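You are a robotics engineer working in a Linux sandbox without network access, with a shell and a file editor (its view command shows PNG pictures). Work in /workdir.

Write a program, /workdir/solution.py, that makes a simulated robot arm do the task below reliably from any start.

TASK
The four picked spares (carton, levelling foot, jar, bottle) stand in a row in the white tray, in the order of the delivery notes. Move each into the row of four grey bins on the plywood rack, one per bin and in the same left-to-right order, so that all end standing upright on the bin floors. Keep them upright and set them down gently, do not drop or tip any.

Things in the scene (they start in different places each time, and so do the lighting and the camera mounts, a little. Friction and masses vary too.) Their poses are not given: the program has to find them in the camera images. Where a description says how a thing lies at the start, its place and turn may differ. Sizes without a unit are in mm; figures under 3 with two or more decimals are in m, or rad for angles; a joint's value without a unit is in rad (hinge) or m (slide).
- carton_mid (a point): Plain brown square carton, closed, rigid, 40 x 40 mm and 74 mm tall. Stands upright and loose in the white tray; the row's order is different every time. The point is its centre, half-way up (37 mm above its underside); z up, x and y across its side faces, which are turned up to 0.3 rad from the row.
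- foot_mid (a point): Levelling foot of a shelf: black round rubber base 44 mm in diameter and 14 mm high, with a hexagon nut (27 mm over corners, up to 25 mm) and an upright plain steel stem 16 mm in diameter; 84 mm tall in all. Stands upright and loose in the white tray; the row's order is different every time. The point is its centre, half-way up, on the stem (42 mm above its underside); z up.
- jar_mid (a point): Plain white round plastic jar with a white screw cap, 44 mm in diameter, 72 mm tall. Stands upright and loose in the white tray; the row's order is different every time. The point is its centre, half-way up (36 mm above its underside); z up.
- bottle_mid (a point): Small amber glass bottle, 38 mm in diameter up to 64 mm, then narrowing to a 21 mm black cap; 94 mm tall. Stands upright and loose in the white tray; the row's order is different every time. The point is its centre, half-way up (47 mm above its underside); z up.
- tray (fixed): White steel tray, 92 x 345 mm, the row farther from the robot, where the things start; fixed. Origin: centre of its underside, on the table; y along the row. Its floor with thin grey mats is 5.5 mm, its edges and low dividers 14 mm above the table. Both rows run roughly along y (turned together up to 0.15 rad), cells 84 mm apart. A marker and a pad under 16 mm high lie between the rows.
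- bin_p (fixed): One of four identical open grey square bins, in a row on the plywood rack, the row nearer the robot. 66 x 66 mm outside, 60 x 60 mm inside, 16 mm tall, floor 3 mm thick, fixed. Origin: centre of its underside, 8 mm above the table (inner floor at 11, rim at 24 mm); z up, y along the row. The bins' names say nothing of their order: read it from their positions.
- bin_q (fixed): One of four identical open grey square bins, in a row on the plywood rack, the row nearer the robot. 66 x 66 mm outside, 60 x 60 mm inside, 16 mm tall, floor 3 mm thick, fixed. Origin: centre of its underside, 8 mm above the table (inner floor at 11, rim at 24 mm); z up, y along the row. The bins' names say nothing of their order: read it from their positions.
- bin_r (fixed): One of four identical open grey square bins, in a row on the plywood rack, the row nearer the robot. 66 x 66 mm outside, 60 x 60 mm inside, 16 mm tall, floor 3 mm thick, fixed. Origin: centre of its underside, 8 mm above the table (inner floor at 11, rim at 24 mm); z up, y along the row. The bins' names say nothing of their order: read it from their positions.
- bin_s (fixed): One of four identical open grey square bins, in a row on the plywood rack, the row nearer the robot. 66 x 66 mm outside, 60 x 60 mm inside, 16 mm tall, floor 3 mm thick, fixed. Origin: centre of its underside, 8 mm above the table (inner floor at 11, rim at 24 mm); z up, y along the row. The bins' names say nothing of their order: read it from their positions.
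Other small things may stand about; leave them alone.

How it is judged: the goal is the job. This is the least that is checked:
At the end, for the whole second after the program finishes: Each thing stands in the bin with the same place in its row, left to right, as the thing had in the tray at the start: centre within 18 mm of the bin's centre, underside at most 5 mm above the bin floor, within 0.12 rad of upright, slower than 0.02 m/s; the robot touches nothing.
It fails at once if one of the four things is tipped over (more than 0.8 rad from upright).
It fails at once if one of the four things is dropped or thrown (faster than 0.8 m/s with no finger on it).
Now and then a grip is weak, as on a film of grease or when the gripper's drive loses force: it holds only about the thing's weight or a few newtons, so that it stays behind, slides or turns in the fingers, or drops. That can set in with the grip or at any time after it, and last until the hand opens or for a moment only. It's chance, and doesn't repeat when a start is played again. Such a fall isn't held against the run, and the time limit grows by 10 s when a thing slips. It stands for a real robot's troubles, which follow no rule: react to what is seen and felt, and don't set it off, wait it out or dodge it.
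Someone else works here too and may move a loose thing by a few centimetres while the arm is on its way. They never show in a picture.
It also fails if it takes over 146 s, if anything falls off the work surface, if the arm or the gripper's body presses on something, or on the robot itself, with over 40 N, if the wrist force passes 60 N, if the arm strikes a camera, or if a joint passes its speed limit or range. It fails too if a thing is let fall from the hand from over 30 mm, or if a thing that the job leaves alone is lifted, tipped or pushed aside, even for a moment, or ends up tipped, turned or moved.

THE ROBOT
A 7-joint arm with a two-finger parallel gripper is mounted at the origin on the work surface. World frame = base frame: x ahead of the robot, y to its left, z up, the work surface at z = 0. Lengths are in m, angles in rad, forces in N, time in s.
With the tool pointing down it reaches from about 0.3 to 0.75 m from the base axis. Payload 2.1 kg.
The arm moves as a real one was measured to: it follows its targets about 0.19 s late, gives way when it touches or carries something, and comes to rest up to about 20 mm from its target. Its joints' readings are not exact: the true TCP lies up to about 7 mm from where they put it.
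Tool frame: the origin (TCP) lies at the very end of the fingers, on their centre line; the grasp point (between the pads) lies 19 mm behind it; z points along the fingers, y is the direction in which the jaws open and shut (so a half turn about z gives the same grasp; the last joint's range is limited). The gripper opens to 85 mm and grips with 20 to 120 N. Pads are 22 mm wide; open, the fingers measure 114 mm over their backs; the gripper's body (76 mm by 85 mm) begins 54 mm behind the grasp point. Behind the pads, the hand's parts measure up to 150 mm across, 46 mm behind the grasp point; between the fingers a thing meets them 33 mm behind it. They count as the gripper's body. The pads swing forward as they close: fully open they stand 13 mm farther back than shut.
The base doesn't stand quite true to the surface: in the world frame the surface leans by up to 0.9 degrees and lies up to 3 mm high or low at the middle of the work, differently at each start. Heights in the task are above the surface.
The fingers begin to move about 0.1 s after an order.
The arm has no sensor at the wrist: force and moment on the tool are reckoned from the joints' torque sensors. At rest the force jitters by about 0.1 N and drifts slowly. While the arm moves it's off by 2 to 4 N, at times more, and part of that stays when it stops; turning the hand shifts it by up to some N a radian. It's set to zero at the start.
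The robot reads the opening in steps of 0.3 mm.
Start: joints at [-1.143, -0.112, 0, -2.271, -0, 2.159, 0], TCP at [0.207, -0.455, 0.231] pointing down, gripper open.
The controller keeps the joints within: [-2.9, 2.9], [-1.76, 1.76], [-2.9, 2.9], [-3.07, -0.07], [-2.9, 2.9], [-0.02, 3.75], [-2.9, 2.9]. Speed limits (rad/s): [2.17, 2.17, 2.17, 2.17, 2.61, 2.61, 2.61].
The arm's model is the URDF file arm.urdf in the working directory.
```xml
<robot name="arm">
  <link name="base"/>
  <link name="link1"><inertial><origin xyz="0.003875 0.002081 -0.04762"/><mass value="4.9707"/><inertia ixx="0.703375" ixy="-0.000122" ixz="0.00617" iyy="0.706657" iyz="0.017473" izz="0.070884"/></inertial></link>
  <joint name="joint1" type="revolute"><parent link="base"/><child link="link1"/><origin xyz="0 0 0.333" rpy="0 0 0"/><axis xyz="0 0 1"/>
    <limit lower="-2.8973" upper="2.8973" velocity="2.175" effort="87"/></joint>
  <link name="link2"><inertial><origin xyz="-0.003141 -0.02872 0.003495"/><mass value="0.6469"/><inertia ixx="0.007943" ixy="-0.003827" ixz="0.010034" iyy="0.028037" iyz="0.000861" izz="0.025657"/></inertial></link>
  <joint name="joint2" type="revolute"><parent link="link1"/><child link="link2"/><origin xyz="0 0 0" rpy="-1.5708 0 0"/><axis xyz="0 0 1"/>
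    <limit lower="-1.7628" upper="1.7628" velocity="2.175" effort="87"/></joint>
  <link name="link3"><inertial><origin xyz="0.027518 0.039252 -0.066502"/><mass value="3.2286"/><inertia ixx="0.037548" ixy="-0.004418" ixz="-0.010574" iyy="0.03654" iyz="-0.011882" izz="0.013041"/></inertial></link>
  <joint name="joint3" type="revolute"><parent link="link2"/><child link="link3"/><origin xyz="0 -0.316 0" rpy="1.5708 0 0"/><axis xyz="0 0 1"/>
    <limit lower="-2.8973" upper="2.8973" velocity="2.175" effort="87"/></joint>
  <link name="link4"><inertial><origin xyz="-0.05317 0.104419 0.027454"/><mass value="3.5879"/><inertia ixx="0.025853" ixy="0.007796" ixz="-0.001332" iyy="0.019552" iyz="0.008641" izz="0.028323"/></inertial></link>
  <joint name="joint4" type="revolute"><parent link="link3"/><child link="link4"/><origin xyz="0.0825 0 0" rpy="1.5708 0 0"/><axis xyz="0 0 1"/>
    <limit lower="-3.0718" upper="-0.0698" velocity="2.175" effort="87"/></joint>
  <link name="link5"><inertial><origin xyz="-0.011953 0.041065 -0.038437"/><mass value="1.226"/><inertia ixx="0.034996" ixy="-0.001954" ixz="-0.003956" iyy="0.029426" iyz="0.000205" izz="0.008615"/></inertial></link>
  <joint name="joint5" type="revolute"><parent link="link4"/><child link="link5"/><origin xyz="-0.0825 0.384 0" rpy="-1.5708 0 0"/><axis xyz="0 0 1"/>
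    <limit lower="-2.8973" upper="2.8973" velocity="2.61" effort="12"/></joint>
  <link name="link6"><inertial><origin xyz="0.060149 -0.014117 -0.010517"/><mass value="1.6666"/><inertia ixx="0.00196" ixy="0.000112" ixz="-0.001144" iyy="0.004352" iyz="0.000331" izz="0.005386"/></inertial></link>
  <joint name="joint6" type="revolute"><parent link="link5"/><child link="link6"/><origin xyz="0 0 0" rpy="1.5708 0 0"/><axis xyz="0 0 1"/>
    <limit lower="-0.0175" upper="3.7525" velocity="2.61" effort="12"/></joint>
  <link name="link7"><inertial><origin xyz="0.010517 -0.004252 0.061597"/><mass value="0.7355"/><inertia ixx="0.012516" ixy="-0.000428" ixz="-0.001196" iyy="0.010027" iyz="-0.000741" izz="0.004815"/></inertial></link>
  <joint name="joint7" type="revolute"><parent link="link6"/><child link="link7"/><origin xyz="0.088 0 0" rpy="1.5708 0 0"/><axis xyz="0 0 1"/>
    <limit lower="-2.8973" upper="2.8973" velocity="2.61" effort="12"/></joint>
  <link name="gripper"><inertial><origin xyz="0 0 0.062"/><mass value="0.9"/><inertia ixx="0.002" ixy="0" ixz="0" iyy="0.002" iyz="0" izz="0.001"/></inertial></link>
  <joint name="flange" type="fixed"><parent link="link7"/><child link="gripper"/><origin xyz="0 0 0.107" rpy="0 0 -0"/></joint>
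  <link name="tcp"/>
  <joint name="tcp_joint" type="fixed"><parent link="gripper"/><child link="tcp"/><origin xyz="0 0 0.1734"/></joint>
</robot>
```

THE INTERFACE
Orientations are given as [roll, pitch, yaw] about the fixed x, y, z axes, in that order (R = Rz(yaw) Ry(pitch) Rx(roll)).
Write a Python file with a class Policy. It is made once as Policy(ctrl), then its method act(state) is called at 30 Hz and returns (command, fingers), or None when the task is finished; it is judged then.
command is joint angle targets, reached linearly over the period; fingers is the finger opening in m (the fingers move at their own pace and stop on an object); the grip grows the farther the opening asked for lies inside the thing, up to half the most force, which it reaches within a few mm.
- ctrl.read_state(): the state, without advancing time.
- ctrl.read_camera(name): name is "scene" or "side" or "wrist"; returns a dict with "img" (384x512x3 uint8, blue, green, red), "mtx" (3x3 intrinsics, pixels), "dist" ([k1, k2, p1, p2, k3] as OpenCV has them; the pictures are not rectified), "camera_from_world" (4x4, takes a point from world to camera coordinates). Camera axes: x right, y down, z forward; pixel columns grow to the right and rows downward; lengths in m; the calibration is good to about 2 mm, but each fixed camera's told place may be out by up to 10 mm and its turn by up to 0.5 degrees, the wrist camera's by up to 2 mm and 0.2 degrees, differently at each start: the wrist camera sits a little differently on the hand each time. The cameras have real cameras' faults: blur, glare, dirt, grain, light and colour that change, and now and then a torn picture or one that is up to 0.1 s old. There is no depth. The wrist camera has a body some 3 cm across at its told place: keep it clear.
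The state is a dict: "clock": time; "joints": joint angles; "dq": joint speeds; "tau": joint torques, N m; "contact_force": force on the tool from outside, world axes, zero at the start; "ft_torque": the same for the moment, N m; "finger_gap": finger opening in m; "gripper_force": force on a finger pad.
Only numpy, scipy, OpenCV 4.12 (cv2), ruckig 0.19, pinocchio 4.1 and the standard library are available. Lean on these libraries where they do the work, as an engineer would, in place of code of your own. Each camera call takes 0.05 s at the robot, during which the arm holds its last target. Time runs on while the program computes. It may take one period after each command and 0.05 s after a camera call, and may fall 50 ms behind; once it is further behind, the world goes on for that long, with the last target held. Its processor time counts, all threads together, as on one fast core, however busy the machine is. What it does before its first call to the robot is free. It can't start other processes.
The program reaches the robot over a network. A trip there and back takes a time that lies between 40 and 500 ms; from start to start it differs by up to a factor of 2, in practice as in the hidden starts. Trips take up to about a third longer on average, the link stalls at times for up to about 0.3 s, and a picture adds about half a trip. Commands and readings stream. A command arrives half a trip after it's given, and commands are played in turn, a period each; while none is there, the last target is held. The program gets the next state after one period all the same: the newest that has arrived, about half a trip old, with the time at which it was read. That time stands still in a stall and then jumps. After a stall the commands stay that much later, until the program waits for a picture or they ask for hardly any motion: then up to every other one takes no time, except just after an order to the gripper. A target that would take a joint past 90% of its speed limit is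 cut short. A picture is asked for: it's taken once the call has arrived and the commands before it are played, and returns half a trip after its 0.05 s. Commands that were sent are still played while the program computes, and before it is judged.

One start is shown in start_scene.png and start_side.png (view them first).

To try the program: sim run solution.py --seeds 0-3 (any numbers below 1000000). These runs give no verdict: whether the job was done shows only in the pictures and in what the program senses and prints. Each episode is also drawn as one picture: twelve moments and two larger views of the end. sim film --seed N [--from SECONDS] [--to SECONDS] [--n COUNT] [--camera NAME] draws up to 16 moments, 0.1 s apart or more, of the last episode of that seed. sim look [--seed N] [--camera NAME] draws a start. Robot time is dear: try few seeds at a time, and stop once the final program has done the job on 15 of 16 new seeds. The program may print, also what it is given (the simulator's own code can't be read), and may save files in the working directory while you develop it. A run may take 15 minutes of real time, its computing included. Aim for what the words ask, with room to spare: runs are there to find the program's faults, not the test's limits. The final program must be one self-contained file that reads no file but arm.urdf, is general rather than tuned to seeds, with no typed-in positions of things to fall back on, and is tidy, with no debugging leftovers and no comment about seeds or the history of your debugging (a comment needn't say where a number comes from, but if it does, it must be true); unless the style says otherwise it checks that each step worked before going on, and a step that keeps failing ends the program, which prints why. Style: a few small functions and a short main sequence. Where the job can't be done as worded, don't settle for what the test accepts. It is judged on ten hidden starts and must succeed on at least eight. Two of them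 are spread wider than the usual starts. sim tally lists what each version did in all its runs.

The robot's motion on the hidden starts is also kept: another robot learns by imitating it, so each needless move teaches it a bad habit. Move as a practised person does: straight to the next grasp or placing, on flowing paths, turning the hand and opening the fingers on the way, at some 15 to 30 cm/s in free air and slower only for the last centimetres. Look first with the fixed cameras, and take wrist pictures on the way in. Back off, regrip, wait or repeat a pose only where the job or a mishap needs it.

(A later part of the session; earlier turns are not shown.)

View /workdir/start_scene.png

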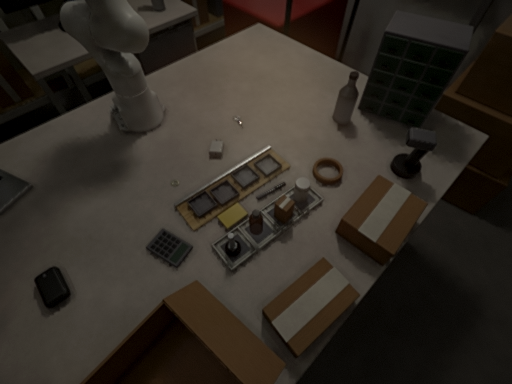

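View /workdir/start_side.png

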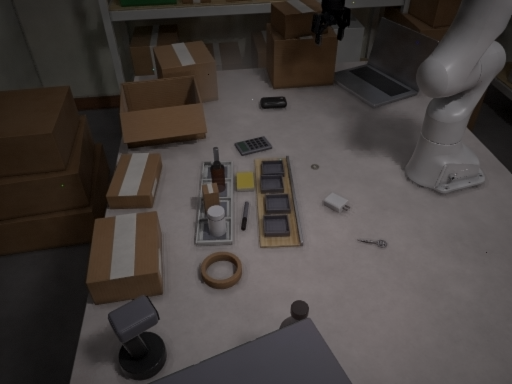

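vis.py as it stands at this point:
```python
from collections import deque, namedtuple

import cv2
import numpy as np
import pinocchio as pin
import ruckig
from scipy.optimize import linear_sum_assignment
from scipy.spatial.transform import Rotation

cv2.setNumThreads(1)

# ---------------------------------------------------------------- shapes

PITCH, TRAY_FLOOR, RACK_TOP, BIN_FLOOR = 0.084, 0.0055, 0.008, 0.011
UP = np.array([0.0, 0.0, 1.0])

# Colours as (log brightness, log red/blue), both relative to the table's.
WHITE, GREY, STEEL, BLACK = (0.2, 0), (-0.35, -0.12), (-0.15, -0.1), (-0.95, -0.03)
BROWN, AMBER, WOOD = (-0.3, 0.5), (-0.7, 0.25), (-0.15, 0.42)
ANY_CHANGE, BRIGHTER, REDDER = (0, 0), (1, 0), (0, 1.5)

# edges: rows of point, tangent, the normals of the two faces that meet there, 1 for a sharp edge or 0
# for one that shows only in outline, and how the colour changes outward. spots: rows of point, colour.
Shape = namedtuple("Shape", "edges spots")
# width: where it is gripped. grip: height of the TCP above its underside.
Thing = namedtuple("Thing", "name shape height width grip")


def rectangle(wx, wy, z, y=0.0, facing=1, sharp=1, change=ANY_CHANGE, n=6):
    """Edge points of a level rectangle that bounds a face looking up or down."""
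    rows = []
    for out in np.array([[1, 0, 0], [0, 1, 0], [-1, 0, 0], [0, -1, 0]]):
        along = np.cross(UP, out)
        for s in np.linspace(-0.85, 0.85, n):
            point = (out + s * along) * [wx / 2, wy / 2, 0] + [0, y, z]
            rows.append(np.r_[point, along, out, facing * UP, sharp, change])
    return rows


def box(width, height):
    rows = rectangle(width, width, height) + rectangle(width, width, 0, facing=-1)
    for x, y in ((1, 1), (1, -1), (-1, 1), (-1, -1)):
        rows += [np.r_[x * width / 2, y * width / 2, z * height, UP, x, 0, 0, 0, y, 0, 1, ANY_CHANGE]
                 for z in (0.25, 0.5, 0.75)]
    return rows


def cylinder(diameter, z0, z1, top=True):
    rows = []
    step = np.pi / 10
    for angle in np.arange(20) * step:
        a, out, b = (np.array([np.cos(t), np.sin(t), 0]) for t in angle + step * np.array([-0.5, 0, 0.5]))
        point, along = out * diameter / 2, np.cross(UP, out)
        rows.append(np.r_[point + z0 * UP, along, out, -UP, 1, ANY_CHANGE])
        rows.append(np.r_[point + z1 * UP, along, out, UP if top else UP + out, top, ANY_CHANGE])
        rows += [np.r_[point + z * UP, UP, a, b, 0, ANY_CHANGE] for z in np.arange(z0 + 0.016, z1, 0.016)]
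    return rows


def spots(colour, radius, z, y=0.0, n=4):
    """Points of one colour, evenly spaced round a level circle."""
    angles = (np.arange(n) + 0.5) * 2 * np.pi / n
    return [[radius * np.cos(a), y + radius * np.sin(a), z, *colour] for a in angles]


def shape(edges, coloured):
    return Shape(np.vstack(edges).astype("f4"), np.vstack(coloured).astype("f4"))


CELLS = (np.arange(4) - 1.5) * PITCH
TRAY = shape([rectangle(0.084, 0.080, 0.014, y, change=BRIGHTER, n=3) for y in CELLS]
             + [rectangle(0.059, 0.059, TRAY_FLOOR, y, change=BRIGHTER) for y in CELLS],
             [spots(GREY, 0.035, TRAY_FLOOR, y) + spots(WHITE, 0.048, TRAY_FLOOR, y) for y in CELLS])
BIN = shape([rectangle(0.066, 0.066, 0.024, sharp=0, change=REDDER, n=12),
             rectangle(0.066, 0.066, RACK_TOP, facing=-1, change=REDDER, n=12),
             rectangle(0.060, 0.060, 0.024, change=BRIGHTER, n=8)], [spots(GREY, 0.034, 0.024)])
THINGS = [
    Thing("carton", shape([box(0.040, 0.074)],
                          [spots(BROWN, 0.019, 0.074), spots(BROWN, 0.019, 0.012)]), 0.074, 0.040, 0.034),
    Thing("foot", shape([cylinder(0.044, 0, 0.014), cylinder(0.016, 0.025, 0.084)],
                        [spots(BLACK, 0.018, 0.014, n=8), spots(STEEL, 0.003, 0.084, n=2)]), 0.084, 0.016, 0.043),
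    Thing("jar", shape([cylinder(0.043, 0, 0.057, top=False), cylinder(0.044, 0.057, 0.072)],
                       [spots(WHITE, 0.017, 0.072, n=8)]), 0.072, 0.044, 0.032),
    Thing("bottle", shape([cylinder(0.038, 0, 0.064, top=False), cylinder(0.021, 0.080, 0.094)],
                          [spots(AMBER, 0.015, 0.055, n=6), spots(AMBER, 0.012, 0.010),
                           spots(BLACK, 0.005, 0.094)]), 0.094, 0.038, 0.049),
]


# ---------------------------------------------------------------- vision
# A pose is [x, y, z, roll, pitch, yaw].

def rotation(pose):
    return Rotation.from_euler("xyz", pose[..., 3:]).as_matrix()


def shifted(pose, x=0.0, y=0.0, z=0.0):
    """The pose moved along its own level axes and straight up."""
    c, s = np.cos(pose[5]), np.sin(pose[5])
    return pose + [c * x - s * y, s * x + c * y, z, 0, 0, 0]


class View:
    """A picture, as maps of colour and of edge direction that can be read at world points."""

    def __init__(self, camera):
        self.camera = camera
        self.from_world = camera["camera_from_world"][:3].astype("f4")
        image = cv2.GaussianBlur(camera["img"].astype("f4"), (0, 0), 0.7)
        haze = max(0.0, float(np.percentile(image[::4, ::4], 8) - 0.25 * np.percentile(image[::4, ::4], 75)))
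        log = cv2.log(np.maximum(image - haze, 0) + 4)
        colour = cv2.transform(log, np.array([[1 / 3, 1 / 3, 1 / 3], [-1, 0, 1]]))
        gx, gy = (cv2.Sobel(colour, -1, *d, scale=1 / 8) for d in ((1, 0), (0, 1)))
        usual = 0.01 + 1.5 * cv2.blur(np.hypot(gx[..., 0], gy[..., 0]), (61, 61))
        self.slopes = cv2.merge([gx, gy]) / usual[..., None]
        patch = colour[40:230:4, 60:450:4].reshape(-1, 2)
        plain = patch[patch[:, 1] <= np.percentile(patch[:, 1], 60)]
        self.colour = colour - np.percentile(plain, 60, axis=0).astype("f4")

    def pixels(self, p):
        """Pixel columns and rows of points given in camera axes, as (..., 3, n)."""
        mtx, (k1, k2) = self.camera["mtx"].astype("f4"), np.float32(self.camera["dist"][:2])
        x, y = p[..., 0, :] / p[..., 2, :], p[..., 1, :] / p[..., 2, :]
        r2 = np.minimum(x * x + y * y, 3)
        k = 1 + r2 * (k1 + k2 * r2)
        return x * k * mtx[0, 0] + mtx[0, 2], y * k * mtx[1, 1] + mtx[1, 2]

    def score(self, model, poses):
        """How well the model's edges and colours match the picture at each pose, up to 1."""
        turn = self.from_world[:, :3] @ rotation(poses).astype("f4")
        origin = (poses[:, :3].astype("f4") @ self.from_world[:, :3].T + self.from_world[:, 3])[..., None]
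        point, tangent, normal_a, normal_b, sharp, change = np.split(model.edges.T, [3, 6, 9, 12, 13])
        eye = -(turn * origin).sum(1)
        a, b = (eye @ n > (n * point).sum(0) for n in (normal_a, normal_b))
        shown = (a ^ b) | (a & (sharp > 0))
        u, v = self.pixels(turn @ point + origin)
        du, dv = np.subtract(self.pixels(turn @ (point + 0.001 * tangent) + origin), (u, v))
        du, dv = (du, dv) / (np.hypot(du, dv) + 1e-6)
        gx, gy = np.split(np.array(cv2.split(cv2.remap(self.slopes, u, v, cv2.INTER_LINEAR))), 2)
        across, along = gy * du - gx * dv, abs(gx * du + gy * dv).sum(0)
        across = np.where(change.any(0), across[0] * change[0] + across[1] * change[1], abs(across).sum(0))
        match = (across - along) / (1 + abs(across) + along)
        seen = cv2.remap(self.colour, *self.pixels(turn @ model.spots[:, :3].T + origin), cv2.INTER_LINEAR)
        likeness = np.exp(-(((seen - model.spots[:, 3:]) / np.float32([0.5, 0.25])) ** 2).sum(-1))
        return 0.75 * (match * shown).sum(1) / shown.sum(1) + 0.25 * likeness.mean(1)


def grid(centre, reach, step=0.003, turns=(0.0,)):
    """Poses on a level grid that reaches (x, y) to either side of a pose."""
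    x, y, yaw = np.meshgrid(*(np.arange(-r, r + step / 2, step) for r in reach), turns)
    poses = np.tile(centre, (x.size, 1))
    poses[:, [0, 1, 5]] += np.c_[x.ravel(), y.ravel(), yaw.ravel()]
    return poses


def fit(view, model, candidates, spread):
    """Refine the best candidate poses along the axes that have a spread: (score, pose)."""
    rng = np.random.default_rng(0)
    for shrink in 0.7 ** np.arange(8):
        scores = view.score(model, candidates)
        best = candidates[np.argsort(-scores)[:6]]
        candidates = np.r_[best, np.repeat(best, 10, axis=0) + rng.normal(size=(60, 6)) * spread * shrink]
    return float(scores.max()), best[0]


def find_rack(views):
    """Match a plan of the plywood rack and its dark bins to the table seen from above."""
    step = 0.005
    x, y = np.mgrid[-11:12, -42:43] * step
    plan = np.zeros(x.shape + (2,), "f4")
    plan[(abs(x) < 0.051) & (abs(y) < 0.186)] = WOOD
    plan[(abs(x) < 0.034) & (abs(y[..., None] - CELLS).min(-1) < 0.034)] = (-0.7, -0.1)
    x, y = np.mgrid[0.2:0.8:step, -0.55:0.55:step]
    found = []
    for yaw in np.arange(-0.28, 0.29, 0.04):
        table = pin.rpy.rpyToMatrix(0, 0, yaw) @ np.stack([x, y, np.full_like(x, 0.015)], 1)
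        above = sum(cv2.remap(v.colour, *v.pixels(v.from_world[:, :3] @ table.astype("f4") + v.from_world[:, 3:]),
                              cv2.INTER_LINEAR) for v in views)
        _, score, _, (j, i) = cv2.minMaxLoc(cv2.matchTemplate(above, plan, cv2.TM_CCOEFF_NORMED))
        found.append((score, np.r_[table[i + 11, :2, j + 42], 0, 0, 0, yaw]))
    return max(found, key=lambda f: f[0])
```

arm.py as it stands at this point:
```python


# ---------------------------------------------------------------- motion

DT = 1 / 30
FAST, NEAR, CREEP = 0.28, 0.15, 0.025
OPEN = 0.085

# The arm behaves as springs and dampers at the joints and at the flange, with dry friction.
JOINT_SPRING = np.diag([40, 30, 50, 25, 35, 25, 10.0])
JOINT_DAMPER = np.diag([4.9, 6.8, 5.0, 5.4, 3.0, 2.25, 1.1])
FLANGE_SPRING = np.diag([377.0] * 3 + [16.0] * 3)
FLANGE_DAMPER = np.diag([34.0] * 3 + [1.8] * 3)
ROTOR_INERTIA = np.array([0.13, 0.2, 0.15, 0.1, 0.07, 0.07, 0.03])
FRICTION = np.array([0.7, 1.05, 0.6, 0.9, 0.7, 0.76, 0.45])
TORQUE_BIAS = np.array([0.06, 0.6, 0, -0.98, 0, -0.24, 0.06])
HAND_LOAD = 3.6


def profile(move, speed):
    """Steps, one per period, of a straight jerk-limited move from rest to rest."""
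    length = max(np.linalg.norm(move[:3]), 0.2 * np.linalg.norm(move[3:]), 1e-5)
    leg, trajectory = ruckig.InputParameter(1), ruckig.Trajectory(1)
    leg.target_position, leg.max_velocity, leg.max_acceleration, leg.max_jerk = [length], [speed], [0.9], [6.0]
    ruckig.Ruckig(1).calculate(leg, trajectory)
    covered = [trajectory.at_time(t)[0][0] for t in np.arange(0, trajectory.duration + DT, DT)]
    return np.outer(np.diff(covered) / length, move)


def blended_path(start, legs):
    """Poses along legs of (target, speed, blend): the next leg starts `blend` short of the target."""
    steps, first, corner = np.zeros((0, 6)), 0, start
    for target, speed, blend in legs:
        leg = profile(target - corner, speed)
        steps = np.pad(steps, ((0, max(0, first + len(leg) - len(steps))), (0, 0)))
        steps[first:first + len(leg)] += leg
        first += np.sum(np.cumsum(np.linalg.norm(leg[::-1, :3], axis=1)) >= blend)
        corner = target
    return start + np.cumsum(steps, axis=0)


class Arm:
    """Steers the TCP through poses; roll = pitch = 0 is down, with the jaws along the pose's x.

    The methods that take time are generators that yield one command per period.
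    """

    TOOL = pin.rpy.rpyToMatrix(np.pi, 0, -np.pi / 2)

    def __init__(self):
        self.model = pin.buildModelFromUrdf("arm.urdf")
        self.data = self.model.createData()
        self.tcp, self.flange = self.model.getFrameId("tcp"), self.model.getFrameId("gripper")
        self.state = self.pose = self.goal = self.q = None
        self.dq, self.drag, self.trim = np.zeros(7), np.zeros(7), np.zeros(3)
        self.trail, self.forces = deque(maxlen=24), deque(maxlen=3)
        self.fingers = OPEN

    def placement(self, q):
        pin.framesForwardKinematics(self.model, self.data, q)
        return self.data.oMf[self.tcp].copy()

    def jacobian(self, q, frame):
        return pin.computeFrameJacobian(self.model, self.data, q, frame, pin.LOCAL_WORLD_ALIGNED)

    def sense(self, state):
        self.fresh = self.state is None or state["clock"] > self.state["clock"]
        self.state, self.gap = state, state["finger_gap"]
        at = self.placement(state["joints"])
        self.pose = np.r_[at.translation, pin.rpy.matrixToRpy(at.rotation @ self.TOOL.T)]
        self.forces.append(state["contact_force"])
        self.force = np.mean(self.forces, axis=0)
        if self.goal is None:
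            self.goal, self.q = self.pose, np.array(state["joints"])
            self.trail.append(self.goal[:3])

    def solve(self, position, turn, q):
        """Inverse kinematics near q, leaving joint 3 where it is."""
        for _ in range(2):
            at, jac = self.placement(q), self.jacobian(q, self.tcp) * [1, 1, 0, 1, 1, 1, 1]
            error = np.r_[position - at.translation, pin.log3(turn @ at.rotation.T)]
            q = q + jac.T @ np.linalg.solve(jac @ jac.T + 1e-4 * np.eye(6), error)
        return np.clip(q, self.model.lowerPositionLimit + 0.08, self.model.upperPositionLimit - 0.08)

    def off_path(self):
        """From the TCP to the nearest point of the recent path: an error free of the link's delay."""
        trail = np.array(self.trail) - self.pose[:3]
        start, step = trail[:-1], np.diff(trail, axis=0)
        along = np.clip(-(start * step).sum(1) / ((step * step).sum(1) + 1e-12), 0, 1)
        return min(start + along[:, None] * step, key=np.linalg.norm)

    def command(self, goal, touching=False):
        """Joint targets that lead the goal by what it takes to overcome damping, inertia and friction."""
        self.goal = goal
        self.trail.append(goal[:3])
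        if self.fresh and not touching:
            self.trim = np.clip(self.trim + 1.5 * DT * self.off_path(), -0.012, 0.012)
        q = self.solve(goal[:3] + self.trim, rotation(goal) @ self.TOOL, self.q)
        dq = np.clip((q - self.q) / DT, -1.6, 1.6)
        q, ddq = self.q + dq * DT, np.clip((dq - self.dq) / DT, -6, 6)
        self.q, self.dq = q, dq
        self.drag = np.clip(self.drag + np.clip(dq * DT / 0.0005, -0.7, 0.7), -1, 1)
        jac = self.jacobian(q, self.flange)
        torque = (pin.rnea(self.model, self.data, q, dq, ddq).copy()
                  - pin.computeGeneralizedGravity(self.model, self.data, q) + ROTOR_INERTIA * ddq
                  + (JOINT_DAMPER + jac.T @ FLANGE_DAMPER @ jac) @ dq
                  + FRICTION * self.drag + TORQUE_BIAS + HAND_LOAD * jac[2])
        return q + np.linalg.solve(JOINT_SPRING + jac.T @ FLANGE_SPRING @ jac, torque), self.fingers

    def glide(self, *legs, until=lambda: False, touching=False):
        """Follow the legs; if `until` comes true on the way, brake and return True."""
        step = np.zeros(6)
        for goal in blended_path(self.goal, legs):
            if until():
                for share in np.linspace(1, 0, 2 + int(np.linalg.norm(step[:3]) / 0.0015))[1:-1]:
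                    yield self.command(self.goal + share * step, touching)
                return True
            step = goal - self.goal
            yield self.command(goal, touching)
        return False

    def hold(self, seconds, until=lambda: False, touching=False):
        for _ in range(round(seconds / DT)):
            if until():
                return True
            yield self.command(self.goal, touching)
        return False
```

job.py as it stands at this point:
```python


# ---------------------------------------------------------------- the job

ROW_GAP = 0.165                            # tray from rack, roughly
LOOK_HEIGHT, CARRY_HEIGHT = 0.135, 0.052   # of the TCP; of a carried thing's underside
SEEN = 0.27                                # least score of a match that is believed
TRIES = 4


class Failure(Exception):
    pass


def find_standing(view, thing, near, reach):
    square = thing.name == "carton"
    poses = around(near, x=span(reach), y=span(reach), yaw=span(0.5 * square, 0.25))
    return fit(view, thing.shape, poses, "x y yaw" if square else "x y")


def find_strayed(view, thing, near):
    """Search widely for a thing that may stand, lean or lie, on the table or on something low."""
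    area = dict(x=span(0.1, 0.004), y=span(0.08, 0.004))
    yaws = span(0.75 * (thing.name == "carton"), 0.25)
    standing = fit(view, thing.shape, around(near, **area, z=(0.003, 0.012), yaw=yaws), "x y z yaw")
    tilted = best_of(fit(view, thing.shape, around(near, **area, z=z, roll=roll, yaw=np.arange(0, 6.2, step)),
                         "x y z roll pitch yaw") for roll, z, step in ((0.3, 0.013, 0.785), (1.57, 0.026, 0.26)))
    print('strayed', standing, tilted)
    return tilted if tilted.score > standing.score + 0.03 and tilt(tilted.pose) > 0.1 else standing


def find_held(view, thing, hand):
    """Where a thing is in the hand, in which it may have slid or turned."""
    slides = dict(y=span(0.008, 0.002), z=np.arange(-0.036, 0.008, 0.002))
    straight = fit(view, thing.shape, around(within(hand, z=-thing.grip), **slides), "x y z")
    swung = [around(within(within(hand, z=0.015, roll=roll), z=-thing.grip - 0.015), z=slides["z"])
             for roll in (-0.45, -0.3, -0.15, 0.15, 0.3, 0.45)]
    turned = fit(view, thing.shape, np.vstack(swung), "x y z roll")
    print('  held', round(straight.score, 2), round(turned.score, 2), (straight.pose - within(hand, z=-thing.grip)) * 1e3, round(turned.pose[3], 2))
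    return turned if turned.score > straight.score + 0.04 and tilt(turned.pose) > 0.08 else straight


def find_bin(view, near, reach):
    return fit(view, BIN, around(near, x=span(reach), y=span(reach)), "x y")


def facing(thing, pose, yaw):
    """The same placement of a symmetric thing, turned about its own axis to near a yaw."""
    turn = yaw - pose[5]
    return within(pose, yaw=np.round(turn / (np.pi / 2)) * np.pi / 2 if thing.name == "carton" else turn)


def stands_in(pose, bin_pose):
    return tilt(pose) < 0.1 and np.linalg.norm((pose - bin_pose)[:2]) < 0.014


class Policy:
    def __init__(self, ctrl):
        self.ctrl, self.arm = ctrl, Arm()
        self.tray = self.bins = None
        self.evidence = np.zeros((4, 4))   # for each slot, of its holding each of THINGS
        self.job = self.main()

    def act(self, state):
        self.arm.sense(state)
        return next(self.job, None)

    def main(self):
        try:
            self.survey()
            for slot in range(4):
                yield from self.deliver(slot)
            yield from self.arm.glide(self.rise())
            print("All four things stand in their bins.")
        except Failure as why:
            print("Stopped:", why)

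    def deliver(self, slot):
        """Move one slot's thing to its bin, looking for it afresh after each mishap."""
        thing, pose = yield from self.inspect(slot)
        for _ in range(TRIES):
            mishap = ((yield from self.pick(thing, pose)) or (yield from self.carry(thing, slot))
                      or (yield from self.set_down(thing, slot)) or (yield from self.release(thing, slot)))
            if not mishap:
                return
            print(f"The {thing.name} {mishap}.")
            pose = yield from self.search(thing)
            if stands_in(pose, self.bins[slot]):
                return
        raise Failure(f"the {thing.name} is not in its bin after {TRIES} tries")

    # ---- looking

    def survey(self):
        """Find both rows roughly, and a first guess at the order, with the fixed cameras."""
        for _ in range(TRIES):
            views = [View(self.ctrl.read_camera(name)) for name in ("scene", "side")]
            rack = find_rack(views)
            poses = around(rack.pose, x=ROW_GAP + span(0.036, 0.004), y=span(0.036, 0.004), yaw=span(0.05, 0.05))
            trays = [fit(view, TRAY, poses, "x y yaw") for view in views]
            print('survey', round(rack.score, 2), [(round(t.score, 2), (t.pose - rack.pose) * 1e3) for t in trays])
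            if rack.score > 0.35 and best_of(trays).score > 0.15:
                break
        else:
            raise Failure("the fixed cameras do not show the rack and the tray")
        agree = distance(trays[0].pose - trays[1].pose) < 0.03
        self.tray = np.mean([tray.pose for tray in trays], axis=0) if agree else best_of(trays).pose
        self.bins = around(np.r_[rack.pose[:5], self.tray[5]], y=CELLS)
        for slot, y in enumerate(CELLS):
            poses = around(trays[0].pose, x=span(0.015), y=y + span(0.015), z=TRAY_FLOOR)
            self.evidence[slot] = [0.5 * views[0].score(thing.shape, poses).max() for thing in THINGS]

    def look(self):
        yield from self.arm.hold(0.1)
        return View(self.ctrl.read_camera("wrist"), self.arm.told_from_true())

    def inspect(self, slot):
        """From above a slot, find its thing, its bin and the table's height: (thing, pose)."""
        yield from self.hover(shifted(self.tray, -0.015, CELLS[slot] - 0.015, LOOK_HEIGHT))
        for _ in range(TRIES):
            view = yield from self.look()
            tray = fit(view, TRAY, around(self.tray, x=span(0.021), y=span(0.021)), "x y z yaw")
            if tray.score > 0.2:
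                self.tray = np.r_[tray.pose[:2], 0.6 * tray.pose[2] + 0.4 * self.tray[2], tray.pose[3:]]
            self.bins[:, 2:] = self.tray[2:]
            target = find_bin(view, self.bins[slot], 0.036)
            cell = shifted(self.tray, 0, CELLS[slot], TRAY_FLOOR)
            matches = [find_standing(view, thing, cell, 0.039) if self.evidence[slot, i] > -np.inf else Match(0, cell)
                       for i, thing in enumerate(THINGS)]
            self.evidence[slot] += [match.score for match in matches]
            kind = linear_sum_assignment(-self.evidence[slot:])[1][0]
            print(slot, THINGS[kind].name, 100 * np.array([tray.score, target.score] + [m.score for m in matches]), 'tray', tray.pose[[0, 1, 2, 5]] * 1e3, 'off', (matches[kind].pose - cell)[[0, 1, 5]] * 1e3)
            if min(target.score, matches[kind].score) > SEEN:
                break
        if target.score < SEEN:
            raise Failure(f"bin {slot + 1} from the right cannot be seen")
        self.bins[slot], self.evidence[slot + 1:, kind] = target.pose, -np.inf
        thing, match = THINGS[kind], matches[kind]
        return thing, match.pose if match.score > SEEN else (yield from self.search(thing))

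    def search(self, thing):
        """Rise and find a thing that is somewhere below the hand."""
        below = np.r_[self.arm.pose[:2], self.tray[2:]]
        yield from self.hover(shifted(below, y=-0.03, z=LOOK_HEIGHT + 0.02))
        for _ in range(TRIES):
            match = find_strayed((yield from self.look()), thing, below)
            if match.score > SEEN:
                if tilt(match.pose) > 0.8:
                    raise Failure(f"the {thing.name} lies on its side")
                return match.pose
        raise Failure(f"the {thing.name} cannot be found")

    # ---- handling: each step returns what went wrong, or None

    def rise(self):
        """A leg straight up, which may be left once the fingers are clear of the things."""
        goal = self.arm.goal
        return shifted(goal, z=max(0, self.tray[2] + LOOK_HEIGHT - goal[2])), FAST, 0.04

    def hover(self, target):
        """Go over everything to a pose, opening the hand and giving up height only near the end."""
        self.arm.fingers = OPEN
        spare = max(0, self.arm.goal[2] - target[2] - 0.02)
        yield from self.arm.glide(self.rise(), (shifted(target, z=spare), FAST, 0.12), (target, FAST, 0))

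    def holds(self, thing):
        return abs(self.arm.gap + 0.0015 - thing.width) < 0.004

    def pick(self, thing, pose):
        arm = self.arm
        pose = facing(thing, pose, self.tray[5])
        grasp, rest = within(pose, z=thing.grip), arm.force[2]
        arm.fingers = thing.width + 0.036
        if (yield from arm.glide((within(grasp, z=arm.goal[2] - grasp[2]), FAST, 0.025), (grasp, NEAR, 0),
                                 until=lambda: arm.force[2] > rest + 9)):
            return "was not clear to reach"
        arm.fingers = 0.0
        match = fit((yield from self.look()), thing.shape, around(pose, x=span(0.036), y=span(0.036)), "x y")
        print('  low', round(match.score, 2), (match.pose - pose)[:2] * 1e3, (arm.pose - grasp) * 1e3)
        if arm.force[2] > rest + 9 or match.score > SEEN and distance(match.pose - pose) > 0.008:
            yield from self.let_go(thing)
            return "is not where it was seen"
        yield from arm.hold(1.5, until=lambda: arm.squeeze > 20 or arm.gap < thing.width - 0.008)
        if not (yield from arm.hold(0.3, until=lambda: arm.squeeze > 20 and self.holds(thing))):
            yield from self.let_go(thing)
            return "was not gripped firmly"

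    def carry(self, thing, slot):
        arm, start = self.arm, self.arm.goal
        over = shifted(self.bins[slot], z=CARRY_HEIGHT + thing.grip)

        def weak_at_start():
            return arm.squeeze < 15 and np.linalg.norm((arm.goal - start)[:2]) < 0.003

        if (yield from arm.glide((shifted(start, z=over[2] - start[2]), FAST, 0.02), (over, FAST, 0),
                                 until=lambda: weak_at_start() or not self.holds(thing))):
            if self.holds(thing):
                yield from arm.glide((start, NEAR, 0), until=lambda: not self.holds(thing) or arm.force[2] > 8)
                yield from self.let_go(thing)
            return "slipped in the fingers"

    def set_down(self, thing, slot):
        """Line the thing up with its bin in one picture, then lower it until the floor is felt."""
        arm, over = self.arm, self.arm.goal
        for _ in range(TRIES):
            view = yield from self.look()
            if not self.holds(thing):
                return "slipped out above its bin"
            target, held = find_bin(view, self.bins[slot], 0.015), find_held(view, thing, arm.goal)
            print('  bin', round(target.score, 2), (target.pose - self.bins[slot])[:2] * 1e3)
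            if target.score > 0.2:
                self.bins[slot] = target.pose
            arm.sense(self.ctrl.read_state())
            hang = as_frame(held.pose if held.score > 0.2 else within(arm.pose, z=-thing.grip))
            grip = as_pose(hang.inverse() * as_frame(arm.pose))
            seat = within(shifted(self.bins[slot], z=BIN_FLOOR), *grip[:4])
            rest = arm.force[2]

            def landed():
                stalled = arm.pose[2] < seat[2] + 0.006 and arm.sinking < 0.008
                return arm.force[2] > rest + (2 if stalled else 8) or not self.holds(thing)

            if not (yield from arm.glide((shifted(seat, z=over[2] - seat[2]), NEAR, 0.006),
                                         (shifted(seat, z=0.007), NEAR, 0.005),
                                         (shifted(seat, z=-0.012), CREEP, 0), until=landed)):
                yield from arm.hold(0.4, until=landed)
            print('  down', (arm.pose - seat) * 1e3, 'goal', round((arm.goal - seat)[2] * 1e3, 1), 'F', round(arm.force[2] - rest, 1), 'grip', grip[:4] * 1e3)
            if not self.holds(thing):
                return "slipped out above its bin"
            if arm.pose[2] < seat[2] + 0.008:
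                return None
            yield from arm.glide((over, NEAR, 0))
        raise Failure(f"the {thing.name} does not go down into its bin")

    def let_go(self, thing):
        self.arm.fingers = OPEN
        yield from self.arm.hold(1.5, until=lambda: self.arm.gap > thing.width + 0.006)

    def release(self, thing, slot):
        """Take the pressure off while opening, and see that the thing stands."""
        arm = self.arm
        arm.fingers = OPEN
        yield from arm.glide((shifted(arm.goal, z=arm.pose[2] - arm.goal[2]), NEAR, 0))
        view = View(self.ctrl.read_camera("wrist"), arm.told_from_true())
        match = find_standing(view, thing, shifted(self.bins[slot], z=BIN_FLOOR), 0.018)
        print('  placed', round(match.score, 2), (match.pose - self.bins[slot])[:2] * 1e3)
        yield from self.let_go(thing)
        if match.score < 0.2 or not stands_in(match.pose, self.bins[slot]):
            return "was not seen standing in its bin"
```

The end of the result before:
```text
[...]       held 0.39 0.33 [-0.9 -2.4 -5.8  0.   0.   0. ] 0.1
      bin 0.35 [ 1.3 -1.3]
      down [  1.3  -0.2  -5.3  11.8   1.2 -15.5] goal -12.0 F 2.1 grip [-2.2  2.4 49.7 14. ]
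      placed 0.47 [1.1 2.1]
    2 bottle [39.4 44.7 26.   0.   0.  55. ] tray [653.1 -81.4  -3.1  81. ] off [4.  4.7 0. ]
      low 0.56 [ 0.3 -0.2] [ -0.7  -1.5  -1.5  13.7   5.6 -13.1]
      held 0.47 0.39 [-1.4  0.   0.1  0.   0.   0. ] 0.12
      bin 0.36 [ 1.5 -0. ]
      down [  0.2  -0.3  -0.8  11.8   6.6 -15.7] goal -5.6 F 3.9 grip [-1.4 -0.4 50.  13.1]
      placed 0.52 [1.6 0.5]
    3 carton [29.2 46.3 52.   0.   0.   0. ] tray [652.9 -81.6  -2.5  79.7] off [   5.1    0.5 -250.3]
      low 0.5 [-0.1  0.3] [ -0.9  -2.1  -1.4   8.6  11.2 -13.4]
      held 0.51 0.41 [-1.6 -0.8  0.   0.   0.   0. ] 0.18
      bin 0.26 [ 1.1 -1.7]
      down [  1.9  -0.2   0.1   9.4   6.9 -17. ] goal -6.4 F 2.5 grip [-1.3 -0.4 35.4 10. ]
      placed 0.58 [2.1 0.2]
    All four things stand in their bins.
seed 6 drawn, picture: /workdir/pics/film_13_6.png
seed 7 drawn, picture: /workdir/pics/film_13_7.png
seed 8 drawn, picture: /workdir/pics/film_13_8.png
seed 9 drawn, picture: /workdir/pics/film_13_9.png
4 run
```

```bash
cd /workdir; python3 - <<'E'
import pickle,glob,cv2,numpy as np
T=[]
for f in sorted(glob.glob('data/run_153*')):
    d=pickle.load(open(f,'rb'));L=d['log']
    for n,i,c in d['pics']:
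        if n=='wrist' and L[i-1][0]['gripper_force']>20 and L[i-1][2]==0: T.append(cv2.resize(c['img'][130:330,210:390],None,fx=2,fy=2,interpolation=cv2.INTER_CUBIC))
while len(T)%5:T.append(T[0]*0)
cv2.imwrite('v0.png',np.vstack([np.hstack(T[i:i+5]) for i in range(0,len(T),5)]))
E
```

View /workdir/v0.png

View /workdir/pics/film_13_6.png

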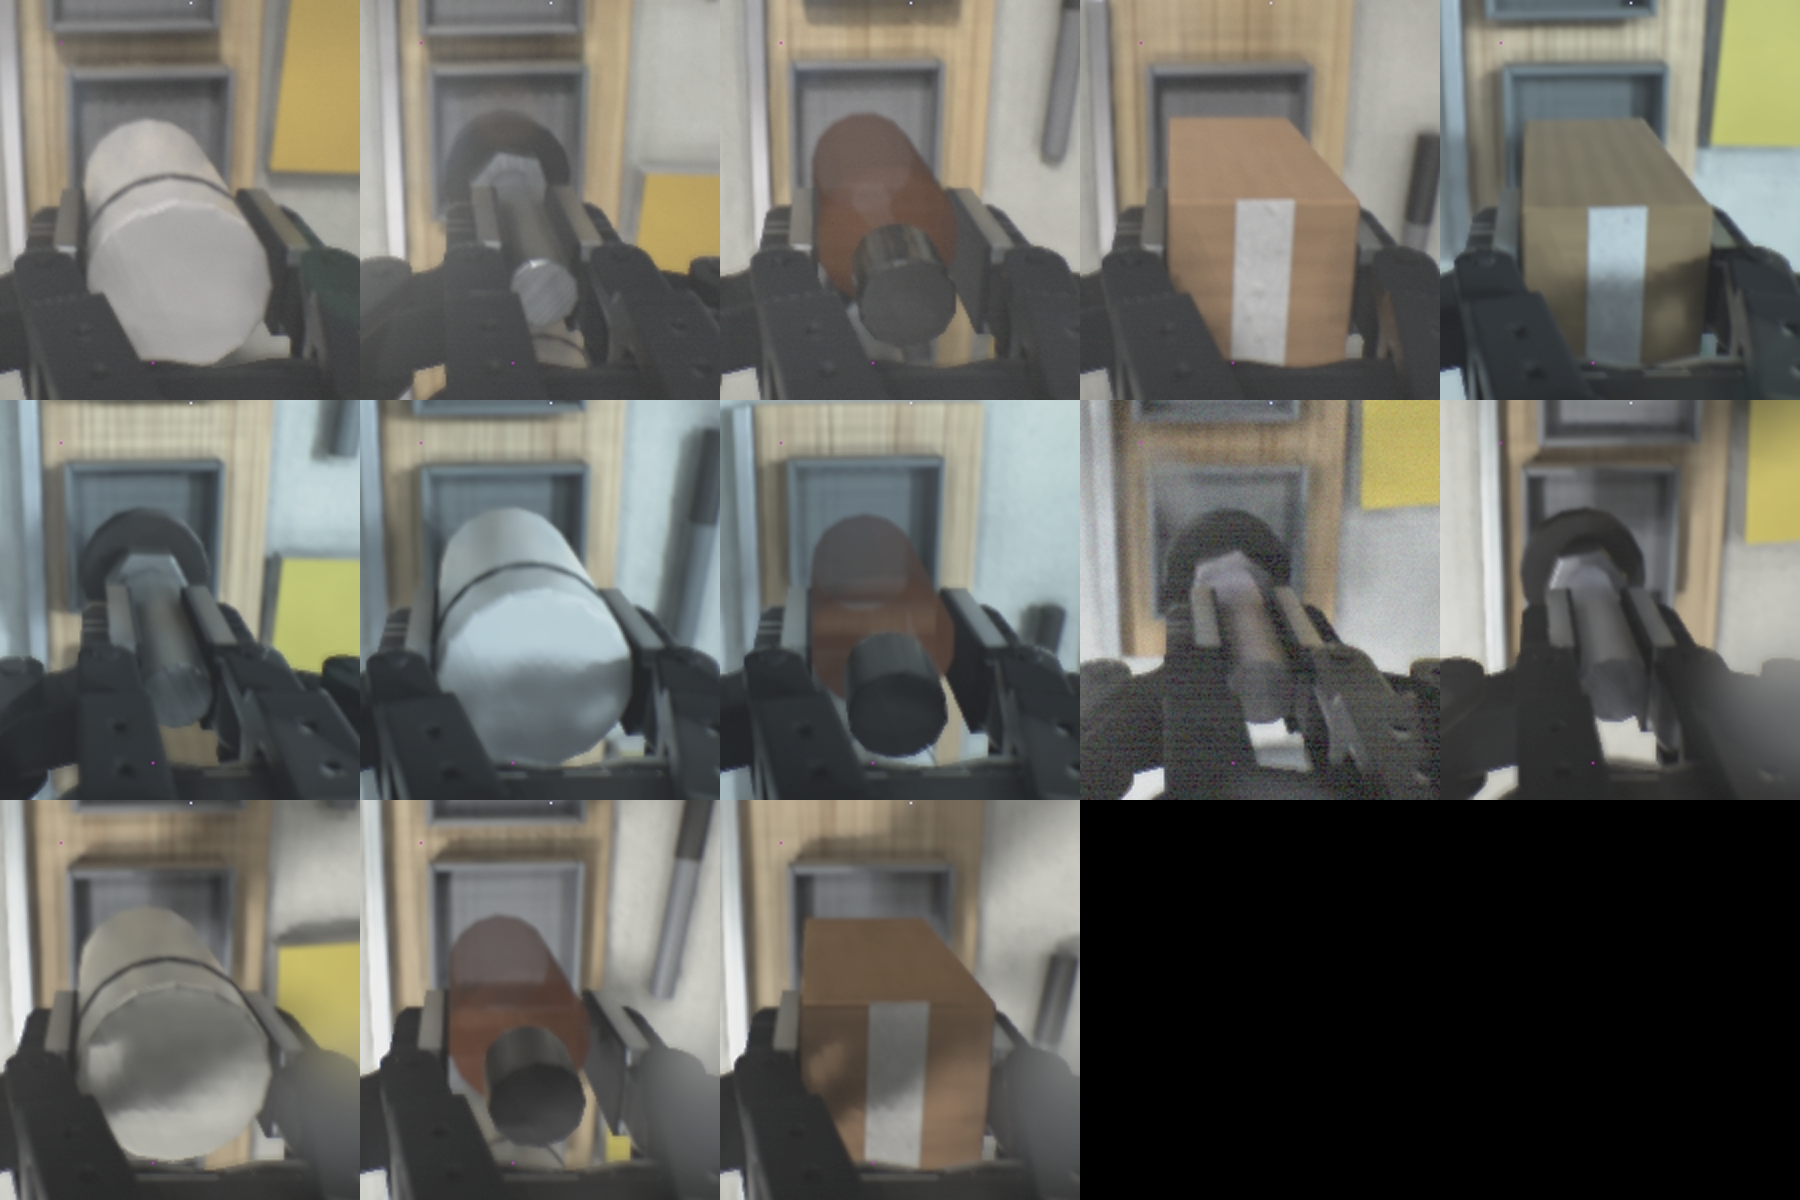

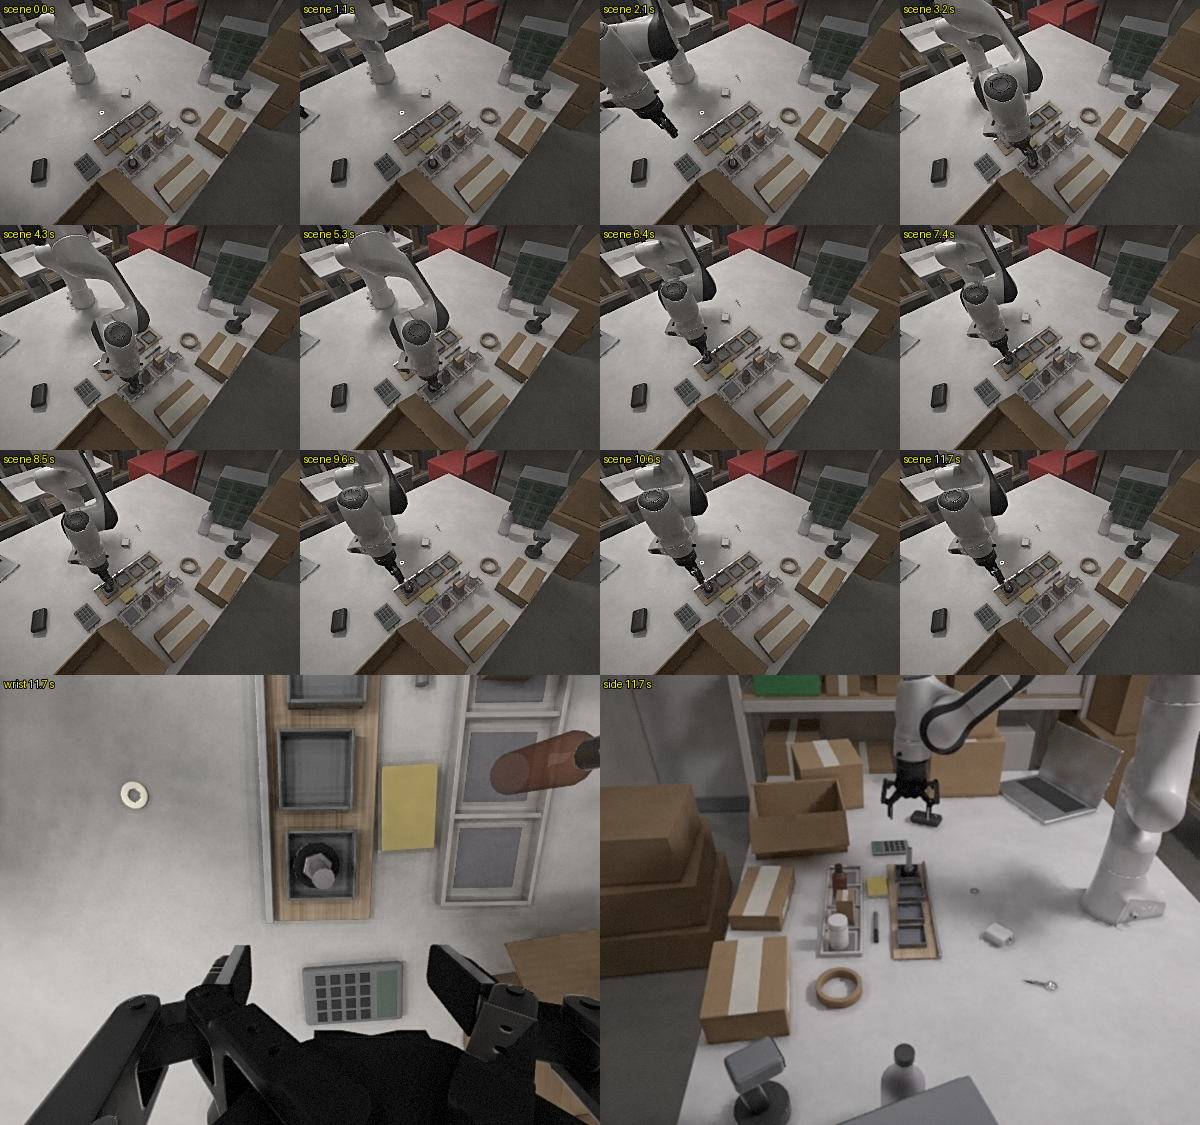

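```bash
cd /workdir; python3 - <<'E'
def sub(a,b):
    global s
    assert a in s,a
    s=s.replace(a,b)
s=open('vis.py').read()
a=s.index("ANY_CHANGE, B");b=s.index("def spots")
s=s[:a]+'''ANY_CHANGE, BRIGHTER, DARKER, REDDER = (0, 0), (1, 0), (-1, 0), (0, 1.5)

# edges: rows of point, the normals of the two faces that meet there, 1 for a sharp edge or 0 for one
# that shows only in outline, and how the colour changes outward. spots: rows of point, colour.
Shape = namedtuple("Shape", "edges spots")
# width: where it is gripped. grip: height of the TCP above its underside.
Thing = namedtuple("Thing", "name width grip shape")


def rectangle(wx, wy, z, y=0.0, facing=1, sharp=1, change=ANY_CHANGE, n=6):
    """Edge points of a level rectangle that bounds a face looking up or down."""
    return [np.r_[(out + s * np.cross(UP, out)) * [wx / 2, wy / 2, 0] + [0, y, z], out, facing * UP, sharp, change]
            for out in np.array([[1, 0, 0], [0, 1, 0], [-1, 0, 0], [0, -1, 0]]) for s in np.linspace(-0.85, 0.85, n)]


def box(width, height):
    uprights = [np.r_[x * width / 2, y * width / 2, z * height, x, 0, 0, 0, y, 0, 1, ANY_CHANGE]
                for x in (-1, 1) for y in (-1, 1) for z in (0.25, 0.5, 0.75)]
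    return rectangle(width, width, height) + rectangle(width, width, 0, facing=-1) + uprights


def cylinder(diameter, z0, z1, sharp_top=1, change=ANY_CHANGE, n=20):
    rows = []
    for i in range(n):
        a, out, b = (np.array([np.cos(t), np.sin(t), 0]) for t in np.array([i - 0.5, i, i + 0.5]) * 2 * np.pi / n)
        point = out * diameter / 2
        rows += [np.r_[point + z0 * UP, out, -UP, 1, change], np.r_[point + z1 * UP, out, UP, sharp_top, change]]
        rows += [np.r_[point + z * UP, a, b, 0, change] for z in np.arange(z0 + 0.016, z1, 0.016)]
    return rows


'''+s[b:]
a=s.index("THINGS =");b=s.index("\n\n# ------",a)
s=s[:a]+'''THINGS = [
    Thing("carton", 0.040, 0.034, shape(
        [box(0.040, 0.074)],
        [spots(BROWN, 0.019, 0.074), spots(BROWN, 0.019, 0.012)])),
    Thing("foot", 0.016, 0.043, shape(
        [cylinder(0.044, 0, 0.014, 0, BRIGHTER, n=28), cylinder(0.025, 0.014, 0.025, 0, DARKER, n=12),
         [row for row in cylinder(0.016, 0.025, 0.084, n=16) if row[2] > 0.025]],
        [spots(BLACK, 0.018, 0.010, n=8), spots(STEEL, 0.003, 0.080, n=2)])),
    Thing("jar", 0.044, 0.032, shape(
        [cylinder(0.043, 0, 0.057, 0), cylinder(0.044, 0.057, 0.072)],
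        [spots(WHITE, 0.016, 0.070, n=8)])),
    Thing("bottle", 0.038, 0.049, shape(
        [cylinder(0.038, 0, 0.064, 0), cylinder(0.021, 0.080, 0.094)],
        [spots(AMBER, 0.015, 0.055, n=6), spots(AMBER, 0.012, 0.010), spots(BLACK, 0.005, 0.090)])),
]
'''+s[b:]
sub("point, tangent, normal_a, normal_b, sharp, change = np.split(model.edges.T, [3, 6, 9, 12, 13])","point, normal_a, normal_b, sharp, change = np.split(model.edges.T, [3, 6, 9, 10])\n        tangent = np.cross(normal_b, normal_a, axis=0)")
sub("point, tangent, change, shown = (np.compress(shown.any(0), x, 1) for x in (point, tangent, change, shown))","point, tangent, change, b, shown = (x.compress(shown.any(0), 1) for x in (point, tangent, change, b, shown))")
sub("        across = np.where(change.any(0), across[0] * change[0] + across[1] * change[1], abs(across).sum(0))","        signed = across[0] * change[0] + across[1] * change[1]\n        across = np.where(change.any(0), np.where(b, signed, -signed), abs(across).sum(0))")
open('vis.py','w').write(s)
s=open('arm.py').read()
sub("        return q + np.linalg.solve(JOINT_SPRING + jac.T @ FLANGE_SPRING @ jac, torque), self.fingers","        lead = np.linalg.solve(JOINT_SPRING + jac.T @ FLANGE_SPRING @ jac, torque)\n        return q + lead - READING_OFFSET, self.fingers")
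open('arm.py','w').write(s)

s=open('job.py').read()
a=s.index("    def carry");b=s.index("    def let_go")
s=s[:a]+'''    def carry(self, thing, slot):
        """Take the thing in one arc down to its bin's floor; if it lands high, look and try again."""
        arm, start = self.arm, self.arm.goal
        seat = shifted(self.bins[slot], z=BIN_FLOOR + thing.grip)
        over = shifted(self.bins[slot], z=CARRY_HEIGHT + thing.grip)
        lowest = seat[2] - 0.015
        legs = [(shifted(start, z=max(0.04, over[2] - start[2])), FAST, 0.02), (over, FAST, 0.012)]

        def weak_at_start():
            return arm.squeeze < 15 and np.linalg.norm((arm.goal - start)[:2]) < 0.003

        def landed():
            stalled = arm.pose[2] < seat[2] + 0.005 and arm.goal[2] < arm.pose[2] - 0.006 and arm.sinking < 0.008
            return arm.force[2] > (2.5 if stalled else 7)

        for _ in range(TRIES):
            legs += [(shifted(seat, z=0.007), NEAR, 0.005), (shifted(seat, z=lowest - seat[2]), CREEP, 0)]
            yield from arm.glide(*legs, until=lambda: weak_at_start() or landed() or not self.holds(thing), linger=0.5)
            print('  down', (arm.pose - seat) * 1e3, 'goal', round((arm.goal - seat)[2] * 1e3, 1), 'F', arm.force, round(arm.squeeze))
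            if not self.holds(thing):
                return "slipped out of the fingers"
            if arm.squeeze < 15 and np.linalg.norm((arm.goal - seat)[:2]) > 0.02:
                yield from arm.glide((start, NEAR, 0), until=lambda: not self.holds(thing) or arm.force[2] > 7)
                yield from self.let_go(thing)
                return "was held too weakly"
            if arm.pose[2] < seat[2] + 0.008:
                return None
            yield from arm.glide((shifted(arm.goal, z=arm.pose[2] + 0.015 - arm.goal[2]), NEAR, 0))
            seat = yield from self.line_up(thing, slot)
            legs = [(shifted(seat, z=max(0.02, arm.goal[2] - seat[2])), NEAR, 0)]
        raise Failure(f"the {thing.name} does not go down into its bin")

    def line_up(self, thing, slot):
        """The hand's pose that seats the held thing, from one picture of it and its bin."""
        view = yield from self.look()
        self.arm.sense(self.ctrl.read_state())
        target, held = find_bin(view, self.bins[slot], 0.018), find_held(view, thing, self.arm.pose)
        print('  bin', round(target.score, 2), (target.pose - self.bins[slot])[:2] * 1e3)
        if target.score > 0.15:
            self.bins[slot] = target.pose
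        grip = as_pose(as_frame(held.pose).inverse() * as_frame(self.arm.pose))
        return within(shifted(self.bins[slot], z=BIN_FLOOR), *grip[:4])

'''+s[b:]
sub('''((yield from self.pick(thing, pose)) or (yield from self.carry(thing, slot))
                      or (yield from self.set_down(thing, slot)) or (yield from self.release(thing, slot)))''','''((yield from self.pick(thing, pose))
                      or (yield from self.carry(thing, slot))
                      or (yield from self.release(thing, slot)))''')
open('job.py','w').write(s)
s=open('arm.py').read()
sub('''until=lambda: False):
        """Follow''','''until=lambda: False, linger=0.0):
        """Follow''')
sub('''            yield self.command(goal)
        return False''','''            yield self.command(goal)
        return (yield from self.hold(linger, until))''')
open('arm.py','w').write(s)
E
cat > lib.py <<'E'
exec(open('vis.py').read()+open('arm.py').read()+open('job.py').read())
import pickle,glob,sys,time,re
np.set_printoptions(precision=1,suppress=True,linewidth=170)
A=Arm();TH={t.name:t for t in THINGS}
def views(d):
    out=[]
    for n,i,c in d['pics']:
        if n!='wrist': continue
        l=d['log'][min(i,len(d['log'])-1)];A.q=l[0]['joints']+READING_OFFSET
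        out.append((View(c,A.told_from_true()),d['log'][i-1],l))
    return out
E
cat > t2.py <<'E'
from lib import *
from scipy.optimize import minimize
J=[];B=[]
for f in sorted(glob.glob('data/run_153*')):
    d=pickle.load(open(f,'rb'));V=views(d);names=[t.split()[1] for t in d['txt'] if t[0] in'0123']
    for k,n in enumerate(names):
        print(n,end='');v,_,l=V[4*k+2];find_held(v,TH[n],l[4])
        if n in('jar','bottle'):
            p=shifted(V[4*k+1][1][3],z=-TH[n].grip);(J if n=='jar' else B).append((V[4*k][0],V[4*k+1][0],p))
    if len(V)==5: find_strayed(V[4][0],TH['foot'],np.r_[V[3][2][4][:2],0,0,0,-.04])
def test(S,m):
    R=[[fit(v,m,around(p,x=span(.006,.0015),y=span(.006,.0015)),'x y') for v in(a,b)] for a,b,p in S]
    return np.mean([[r.score for r in x] for x in R],0)*100,np.array([(b.pose-a.pose)[1] for a,b in R])*1e3,np.mean([r[0].pose[1]-s[2][1] for r,s in zip(R,S)]).round(4)
for db in(.041,.044):
  for dc in(.042,.044):
    for z in(.054,.057,.060):
        print(db,dc,z,*test(J,shape([cylinder(db,0,z,0,DARKER),cylinder(dc,z,.072)],[spots(WHITE,.016,.07,n=8)])))
for z in(.076,.078,.080,.082,.084):print(z,*test(B,Shape(shape([cylinder(.038,0,.064,0),cylinder(.021,z,.094)],[[0]]).edges,TH['bottle'].shape.spots)))
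E
python3 t2.py
```

```text
jar  held 0.46 0.42 [ 2.  -2.8 -8.2  0.   0.   0. ] -0.27
foot  held 0.31 0.32 [ 2.5 -3.1 -7.5  0.   0.   0. ] -0.0
bottle  held 0.46 0.41 [ 1.5 -0.1 -2.5  0.   0.   0. ] 0.08
carton  held 0.5 0.41 [ 0.8  1.  -1.   0.   0.   0. ] -0.23
carton  held 0.43 0.35 [-0.1 -0.4 -2.5  0.   0.   0. ] -0.42
foot  held 0.25 0.23 [ 0.2 -1.3 -3.7  0.   0.   0. ] -0.08
jar  held 0.39 0.4 [ 0.3  2.9 -1.9  0.   0.   0. ] -0.38
bottle  held 0.47 0.4 [-0.4 -0.3  0.9  0.   0.   0. ] 0.1
foot  held 0.22 0.2 [ 1.6 -2.1 -4.4  0.   0.   0. ] -0.13
strayed Match(score=0.31574839930380544, pose=array([ 0.5, -0.2,  0. ,  0. ,  0. , -0.2])) Match(score=0.31008058620823753, pose=array([ 0.5, -0.1,  0. ,  1.6, -0. ,  1.5]))
foot  held 0.27 0.26 [  1.4  -3.  -15.2   0.    0.    0. ] -0.02
jar  held 0.32 0.34 [-1.2  2.6 -3.9  0.   0.   0. ] -0.32
bottle  held 0.45 0.37 [ 0.1 -2.  -4.8  0.   0.   0. ] 0.12
carton  held 0.4 0.3 [-0.3  1.  -0.1  0.   0.   0. ] -0.23
0.041 0.042 0.054 [48.9 36.9] [-0.2 -0.7 -0.7] 0.0019
0.041 0.042 0.057 [48.6 36.1] [-0.   1.1 -1. ] 0.0017
0.041 0.042 0.06 [49.5 37.5] [ 0.3  0.3 -0.1] 0.0013
0.041 0.044 0.054 [44.6 31.8] [-1.2 -0.2 -1.1] 0.0018
0.041 0.044 0.057 [44.9 33.1] [-0.4 -0.1  1. ] 0.0015
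0.041 0.044 0.06 [46.1 34.5] [0.2 2.1 0. ] 0.0009
0.044 0.042 0.054 [49.9 36.7] [ 0.5  1.6 -1.5] 0.0007
0.044 0.042 0.057 [51.3 36.2] [-0.8  1.2 -0.2] 0.0002
0.044 0.042 0.06 [53.2 36.8] [0.7 1.8 0.6] 0.0003
0.044 0.044 0.054 [49.1 33.1] [ 3.1  1.7 -0.2] -0.0016
0.044 0.044 0.057 [50.7 33.6] [3.3 0.9 0.2] -0.0015
0.044 0.044 0.06 [51.9 34. ] [2.3 1.2 1.1] -0.0012
0.076 [51.7 53. ] [-0.6 -0.7 -0.2] -0.0001
0.078 [52.3 53.4] [-0.3 -0.6  0.2] -0.0002
0.08 [52.3 52.5] [-0.4 -0.2  0.3] -0.0
0.082 [52.1 49.8] [-0.2 -0.2  0.1] 0.0001
0.084 [51.7 49.2] [-0.4 -1.  -0.8] 0.0004
```

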